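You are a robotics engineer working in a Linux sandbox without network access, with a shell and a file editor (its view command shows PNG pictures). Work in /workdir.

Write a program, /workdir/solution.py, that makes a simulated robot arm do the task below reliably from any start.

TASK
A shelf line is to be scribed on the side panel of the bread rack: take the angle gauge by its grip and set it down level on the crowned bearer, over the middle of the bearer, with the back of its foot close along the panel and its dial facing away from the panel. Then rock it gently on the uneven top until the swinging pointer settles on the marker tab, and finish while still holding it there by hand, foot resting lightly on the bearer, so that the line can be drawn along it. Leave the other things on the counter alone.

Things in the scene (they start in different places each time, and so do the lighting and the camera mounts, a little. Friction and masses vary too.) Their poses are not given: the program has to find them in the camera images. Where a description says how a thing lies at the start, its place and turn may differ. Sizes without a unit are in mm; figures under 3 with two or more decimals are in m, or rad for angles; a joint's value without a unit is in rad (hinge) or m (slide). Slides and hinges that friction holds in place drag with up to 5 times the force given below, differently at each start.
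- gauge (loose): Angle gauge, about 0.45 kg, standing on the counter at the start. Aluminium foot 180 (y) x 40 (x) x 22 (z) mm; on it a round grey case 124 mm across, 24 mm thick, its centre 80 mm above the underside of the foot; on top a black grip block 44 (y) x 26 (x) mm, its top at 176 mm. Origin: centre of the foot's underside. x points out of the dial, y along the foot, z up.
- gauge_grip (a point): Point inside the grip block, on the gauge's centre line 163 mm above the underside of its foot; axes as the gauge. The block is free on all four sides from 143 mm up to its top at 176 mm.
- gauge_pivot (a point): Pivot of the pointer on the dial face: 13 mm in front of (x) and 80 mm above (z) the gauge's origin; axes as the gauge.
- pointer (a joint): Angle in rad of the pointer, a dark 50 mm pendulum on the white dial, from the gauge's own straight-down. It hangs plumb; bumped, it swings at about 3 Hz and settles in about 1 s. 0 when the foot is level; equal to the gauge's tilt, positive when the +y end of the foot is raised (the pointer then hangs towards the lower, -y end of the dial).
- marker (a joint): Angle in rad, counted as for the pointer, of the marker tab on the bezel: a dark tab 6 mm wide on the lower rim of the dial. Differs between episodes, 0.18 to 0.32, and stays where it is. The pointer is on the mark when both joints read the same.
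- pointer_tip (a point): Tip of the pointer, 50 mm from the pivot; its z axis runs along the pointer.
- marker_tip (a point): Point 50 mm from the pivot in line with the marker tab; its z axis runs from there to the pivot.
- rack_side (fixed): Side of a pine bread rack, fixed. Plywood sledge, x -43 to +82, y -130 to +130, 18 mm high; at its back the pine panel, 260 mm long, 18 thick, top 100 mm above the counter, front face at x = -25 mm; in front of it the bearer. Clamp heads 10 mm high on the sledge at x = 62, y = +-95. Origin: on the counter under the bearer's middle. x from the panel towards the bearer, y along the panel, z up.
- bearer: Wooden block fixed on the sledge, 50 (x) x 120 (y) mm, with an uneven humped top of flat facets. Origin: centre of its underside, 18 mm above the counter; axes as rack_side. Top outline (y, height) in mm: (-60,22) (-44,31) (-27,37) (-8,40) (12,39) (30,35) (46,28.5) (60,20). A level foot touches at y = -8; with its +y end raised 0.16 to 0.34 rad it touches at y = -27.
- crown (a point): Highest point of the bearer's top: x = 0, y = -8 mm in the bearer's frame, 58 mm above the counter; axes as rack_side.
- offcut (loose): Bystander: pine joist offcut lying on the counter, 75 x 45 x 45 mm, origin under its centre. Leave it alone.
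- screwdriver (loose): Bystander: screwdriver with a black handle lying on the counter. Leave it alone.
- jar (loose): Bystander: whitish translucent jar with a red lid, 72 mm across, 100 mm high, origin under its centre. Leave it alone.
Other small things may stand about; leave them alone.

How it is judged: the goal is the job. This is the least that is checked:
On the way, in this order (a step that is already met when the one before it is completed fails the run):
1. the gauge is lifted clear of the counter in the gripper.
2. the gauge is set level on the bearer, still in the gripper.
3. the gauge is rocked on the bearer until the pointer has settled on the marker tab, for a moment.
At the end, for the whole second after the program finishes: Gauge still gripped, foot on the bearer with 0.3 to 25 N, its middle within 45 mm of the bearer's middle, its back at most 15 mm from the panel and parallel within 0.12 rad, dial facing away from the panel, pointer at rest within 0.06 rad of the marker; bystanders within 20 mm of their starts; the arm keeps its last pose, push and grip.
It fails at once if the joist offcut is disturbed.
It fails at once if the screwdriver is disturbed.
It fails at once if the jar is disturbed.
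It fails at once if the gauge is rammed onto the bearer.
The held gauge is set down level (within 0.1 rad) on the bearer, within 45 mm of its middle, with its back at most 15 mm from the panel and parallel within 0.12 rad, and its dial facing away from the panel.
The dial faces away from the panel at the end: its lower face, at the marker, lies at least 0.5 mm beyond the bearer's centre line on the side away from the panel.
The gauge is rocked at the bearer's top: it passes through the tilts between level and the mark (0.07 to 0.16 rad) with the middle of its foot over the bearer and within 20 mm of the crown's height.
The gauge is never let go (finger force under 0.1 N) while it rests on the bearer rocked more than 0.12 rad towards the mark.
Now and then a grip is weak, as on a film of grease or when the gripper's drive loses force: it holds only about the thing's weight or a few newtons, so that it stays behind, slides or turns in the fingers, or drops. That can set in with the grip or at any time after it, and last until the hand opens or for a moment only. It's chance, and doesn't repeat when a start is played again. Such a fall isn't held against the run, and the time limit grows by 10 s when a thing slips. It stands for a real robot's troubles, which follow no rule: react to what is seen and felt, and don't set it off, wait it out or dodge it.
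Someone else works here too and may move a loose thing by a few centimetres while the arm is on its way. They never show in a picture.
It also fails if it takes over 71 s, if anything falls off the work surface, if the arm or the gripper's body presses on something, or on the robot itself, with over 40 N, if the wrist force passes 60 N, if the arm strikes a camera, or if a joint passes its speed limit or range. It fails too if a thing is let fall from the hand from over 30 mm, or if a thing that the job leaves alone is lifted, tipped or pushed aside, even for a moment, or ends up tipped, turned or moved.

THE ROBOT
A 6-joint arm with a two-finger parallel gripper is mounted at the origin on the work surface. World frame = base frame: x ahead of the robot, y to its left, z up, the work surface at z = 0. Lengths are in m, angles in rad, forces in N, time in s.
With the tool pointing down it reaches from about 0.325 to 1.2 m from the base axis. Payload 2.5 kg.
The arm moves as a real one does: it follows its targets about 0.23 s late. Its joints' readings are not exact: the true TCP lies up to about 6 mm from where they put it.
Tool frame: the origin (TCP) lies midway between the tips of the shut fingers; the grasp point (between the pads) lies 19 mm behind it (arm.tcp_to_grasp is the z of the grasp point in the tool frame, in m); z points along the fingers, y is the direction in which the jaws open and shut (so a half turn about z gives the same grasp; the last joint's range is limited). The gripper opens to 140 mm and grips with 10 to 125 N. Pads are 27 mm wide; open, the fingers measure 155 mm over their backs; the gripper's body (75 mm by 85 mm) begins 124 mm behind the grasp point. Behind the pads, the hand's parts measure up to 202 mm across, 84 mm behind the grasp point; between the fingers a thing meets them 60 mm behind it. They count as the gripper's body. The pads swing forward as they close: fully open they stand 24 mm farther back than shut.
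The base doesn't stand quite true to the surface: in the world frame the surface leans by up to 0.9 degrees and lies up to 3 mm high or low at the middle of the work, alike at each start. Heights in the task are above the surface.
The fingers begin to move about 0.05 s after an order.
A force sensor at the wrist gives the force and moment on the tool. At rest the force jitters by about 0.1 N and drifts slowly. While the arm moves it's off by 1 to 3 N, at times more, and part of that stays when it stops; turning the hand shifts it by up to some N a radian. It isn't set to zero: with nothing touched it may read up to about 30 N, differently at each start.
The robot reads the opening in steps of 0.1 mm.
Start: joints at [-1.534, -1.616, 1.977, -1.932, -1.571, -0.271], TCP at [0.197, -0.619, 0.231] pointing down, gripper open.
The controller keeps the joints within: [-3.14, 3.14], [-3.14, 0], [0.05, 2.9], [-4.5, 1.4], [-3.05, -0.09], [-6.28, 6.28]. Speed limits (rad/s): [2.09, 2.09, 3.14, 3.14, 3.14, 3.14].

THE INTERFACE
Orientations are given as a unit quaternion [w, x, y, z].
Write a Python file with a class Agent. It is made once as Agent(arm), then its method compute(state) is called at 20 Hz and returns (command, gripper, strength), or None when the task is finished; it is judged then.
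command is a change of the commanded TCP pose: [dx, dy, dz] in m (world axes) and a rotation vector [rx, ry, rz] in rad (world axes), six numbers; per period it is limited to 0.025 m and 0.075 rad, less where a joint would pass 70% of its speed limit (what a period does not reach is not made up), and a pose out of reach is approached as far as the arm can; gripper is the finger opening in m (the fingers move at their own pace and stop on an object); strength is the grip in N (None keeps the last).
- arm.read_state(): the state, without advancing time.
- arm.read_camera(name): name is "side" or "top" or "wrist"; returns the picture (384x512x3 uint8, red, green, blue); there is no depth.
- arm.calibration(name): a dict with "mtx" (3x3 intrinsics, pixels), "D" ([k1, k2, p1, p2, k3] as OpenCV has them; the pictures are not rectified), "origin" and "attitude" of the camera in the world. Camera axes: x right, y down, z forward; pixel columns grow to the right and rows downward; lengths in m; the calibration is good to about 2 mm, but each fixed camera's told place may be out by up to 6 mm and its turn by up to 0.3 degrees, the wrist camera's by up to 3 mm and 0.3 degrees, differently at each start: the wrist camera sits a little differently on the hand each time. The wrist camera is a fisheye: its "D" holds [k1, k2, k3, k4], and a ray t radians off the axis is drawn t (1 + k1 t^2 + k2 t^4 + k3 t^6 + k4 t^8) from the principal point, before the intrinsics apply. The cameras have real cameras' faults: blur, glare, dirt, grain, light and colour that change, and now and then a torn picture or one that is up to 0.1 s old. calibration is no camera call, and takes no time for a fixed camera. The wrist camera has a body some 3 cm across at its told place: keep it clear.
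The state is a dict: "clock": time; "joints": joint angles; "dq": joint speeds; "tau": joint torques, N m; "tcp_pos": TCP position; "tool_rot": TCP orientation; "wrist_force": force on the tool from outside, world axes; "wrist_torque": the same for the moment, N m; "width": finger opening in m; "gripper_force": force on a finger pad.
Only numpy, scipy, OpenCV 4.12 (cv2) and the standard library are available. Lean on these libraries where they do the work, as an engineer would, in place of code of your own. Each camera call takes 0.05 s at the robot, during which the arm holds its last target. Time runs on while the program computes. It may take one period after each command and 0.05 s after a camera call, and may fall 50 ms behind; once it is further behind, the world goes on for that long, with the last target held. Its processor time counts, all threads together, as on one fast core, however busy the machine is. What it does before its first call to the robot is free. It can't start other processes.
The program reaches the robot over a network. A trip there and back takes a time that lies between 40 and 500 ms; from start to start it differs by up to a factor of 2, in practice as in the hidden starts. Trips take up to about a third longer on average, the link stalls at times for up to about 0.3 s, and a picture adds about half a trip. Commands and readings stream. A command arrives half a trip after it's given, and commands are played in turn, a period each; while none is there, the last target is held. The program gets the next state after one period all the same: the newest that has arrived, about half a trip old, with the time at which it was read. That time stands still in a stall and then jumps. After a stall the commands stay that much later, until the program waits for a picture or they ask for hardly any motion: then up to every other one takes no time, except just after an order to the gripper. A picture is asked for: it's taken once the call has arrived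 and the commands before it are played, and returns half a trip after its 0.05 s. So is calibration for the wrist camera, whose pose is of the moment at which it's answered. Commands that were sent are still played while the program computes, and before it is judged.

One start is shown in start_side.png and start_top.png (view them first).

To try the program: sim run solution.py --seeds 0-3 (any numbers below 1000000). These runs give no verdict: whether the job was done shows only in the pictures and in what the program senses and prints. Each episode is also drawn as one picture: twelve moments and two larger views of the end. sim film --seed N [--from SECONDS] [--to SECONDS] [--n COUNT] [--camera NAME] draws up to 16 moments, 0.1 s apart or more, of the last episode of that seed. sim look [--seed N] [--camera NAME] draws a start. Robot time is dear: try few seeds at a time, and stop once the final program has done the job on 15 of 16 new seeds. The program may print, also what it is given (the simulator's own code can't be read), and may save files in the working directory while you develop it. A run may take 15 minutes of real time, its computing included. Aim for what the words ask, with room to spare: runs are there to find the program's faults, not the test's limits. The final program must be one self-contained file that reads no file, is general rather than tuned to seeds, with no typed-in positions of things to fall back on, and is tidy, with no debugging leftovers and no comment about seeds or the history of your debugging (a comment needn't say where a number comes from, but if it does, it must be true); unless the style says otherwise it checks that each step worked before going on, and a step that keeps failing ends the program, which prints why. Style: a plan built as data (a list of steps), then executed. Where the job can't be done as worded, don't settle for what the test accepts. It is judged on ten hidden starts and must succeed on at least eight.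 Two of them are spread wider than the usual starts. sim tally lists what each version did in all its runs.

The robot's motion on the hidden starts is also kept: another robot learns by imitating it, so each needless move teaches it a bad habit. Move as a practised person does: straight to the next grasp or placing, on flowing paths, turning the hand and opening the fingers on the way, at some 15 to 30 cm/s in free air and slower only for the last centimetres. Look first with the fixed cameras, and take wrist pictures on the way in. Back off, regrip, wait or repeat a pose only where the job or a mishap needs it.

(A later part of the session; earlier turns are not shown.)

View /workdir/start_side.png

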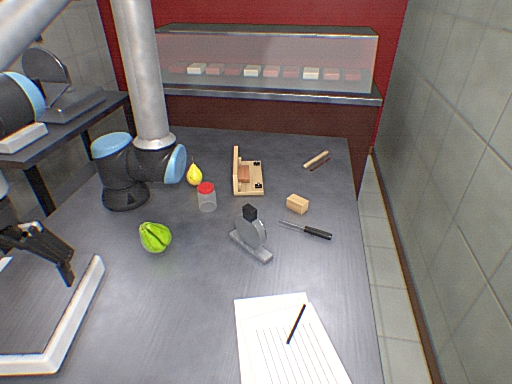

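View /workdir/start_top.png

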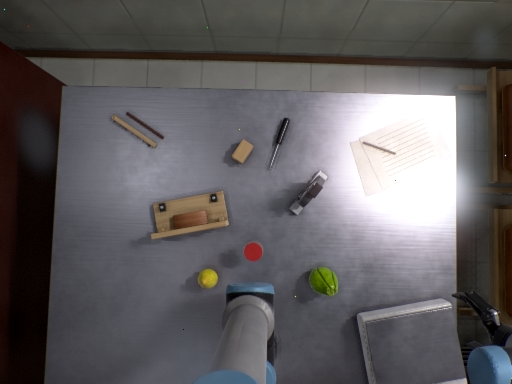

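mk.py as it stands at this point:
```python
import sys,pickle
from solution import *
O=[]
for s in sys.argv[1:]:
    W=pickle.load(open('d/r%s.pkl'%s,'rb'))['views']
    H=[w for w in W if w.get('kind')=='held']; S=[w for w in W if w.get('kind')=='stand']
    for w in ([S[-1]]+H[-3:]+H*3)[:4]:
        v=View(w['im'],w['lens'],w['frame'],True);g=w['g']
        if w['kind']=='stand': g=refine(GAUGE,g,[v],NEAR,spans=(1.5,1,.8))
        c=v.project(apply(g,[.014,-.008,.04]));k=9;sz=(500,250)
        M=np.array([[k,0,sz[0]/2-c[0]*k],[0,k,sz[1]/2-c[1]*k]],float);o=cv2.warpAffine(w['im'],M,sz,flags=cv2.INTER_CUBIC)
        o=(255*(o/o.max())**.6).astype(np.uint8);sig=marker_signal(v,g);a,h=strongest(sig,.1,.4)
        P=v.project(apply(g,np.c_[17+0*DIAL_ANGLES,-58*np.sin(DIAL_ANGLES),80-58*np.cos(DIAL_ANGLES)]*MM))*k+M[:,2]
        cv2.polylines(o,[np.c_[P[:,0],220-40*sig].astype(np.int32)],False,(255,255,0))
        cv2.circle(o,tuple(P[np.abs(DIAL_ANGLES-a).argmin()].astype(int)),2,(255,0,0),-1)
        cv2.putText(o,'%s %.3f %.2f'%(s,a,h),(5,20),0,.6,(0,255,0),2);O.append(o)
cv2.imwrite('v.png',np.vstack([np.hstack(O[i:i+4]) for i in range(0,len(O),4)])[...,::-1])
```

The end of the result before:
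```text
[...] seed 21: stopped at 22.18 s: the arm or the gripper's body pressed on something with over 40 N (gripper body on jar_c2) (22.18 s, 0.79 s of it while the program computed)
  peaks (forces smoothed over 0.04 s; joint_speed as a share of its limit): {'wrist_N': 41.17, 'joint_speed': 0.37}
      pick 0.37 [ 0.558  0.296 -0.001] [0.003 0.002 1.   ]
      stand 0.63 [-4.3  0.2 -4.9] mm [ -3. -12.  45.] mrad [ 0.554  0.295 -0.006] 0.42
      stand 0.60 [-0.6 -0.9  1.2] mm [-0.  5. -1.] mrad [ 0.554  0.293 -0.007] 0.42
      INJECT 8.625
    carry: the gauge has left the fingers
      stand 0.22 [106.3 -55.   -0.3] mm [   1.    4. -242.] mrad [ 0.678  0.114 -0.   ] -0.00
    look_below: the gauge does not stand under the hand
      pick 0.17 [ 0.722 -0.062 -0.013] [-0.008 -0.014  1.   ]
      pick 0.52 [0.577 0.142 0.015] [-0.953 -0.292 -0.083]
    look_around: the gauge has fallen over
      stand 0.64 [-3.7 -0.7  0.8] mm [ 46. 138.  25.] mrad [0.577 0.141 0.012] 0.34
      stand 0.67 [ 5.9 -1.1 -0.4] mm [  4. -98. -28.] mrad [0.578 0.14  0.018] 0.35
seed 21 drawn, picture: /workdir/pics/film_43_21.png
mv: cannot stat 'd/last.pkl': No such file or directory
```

View /workdir/pics/film_43_21.png

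```bash
cd /workdir; sed -i 's/(\[S\[-1\]\]+H\[-3:\]+H\*3)/(S[-2:]+H[-2:]+H*3)/' mk.py; python3 mk.py 26a 27b 0
```

View /workdir/v.png

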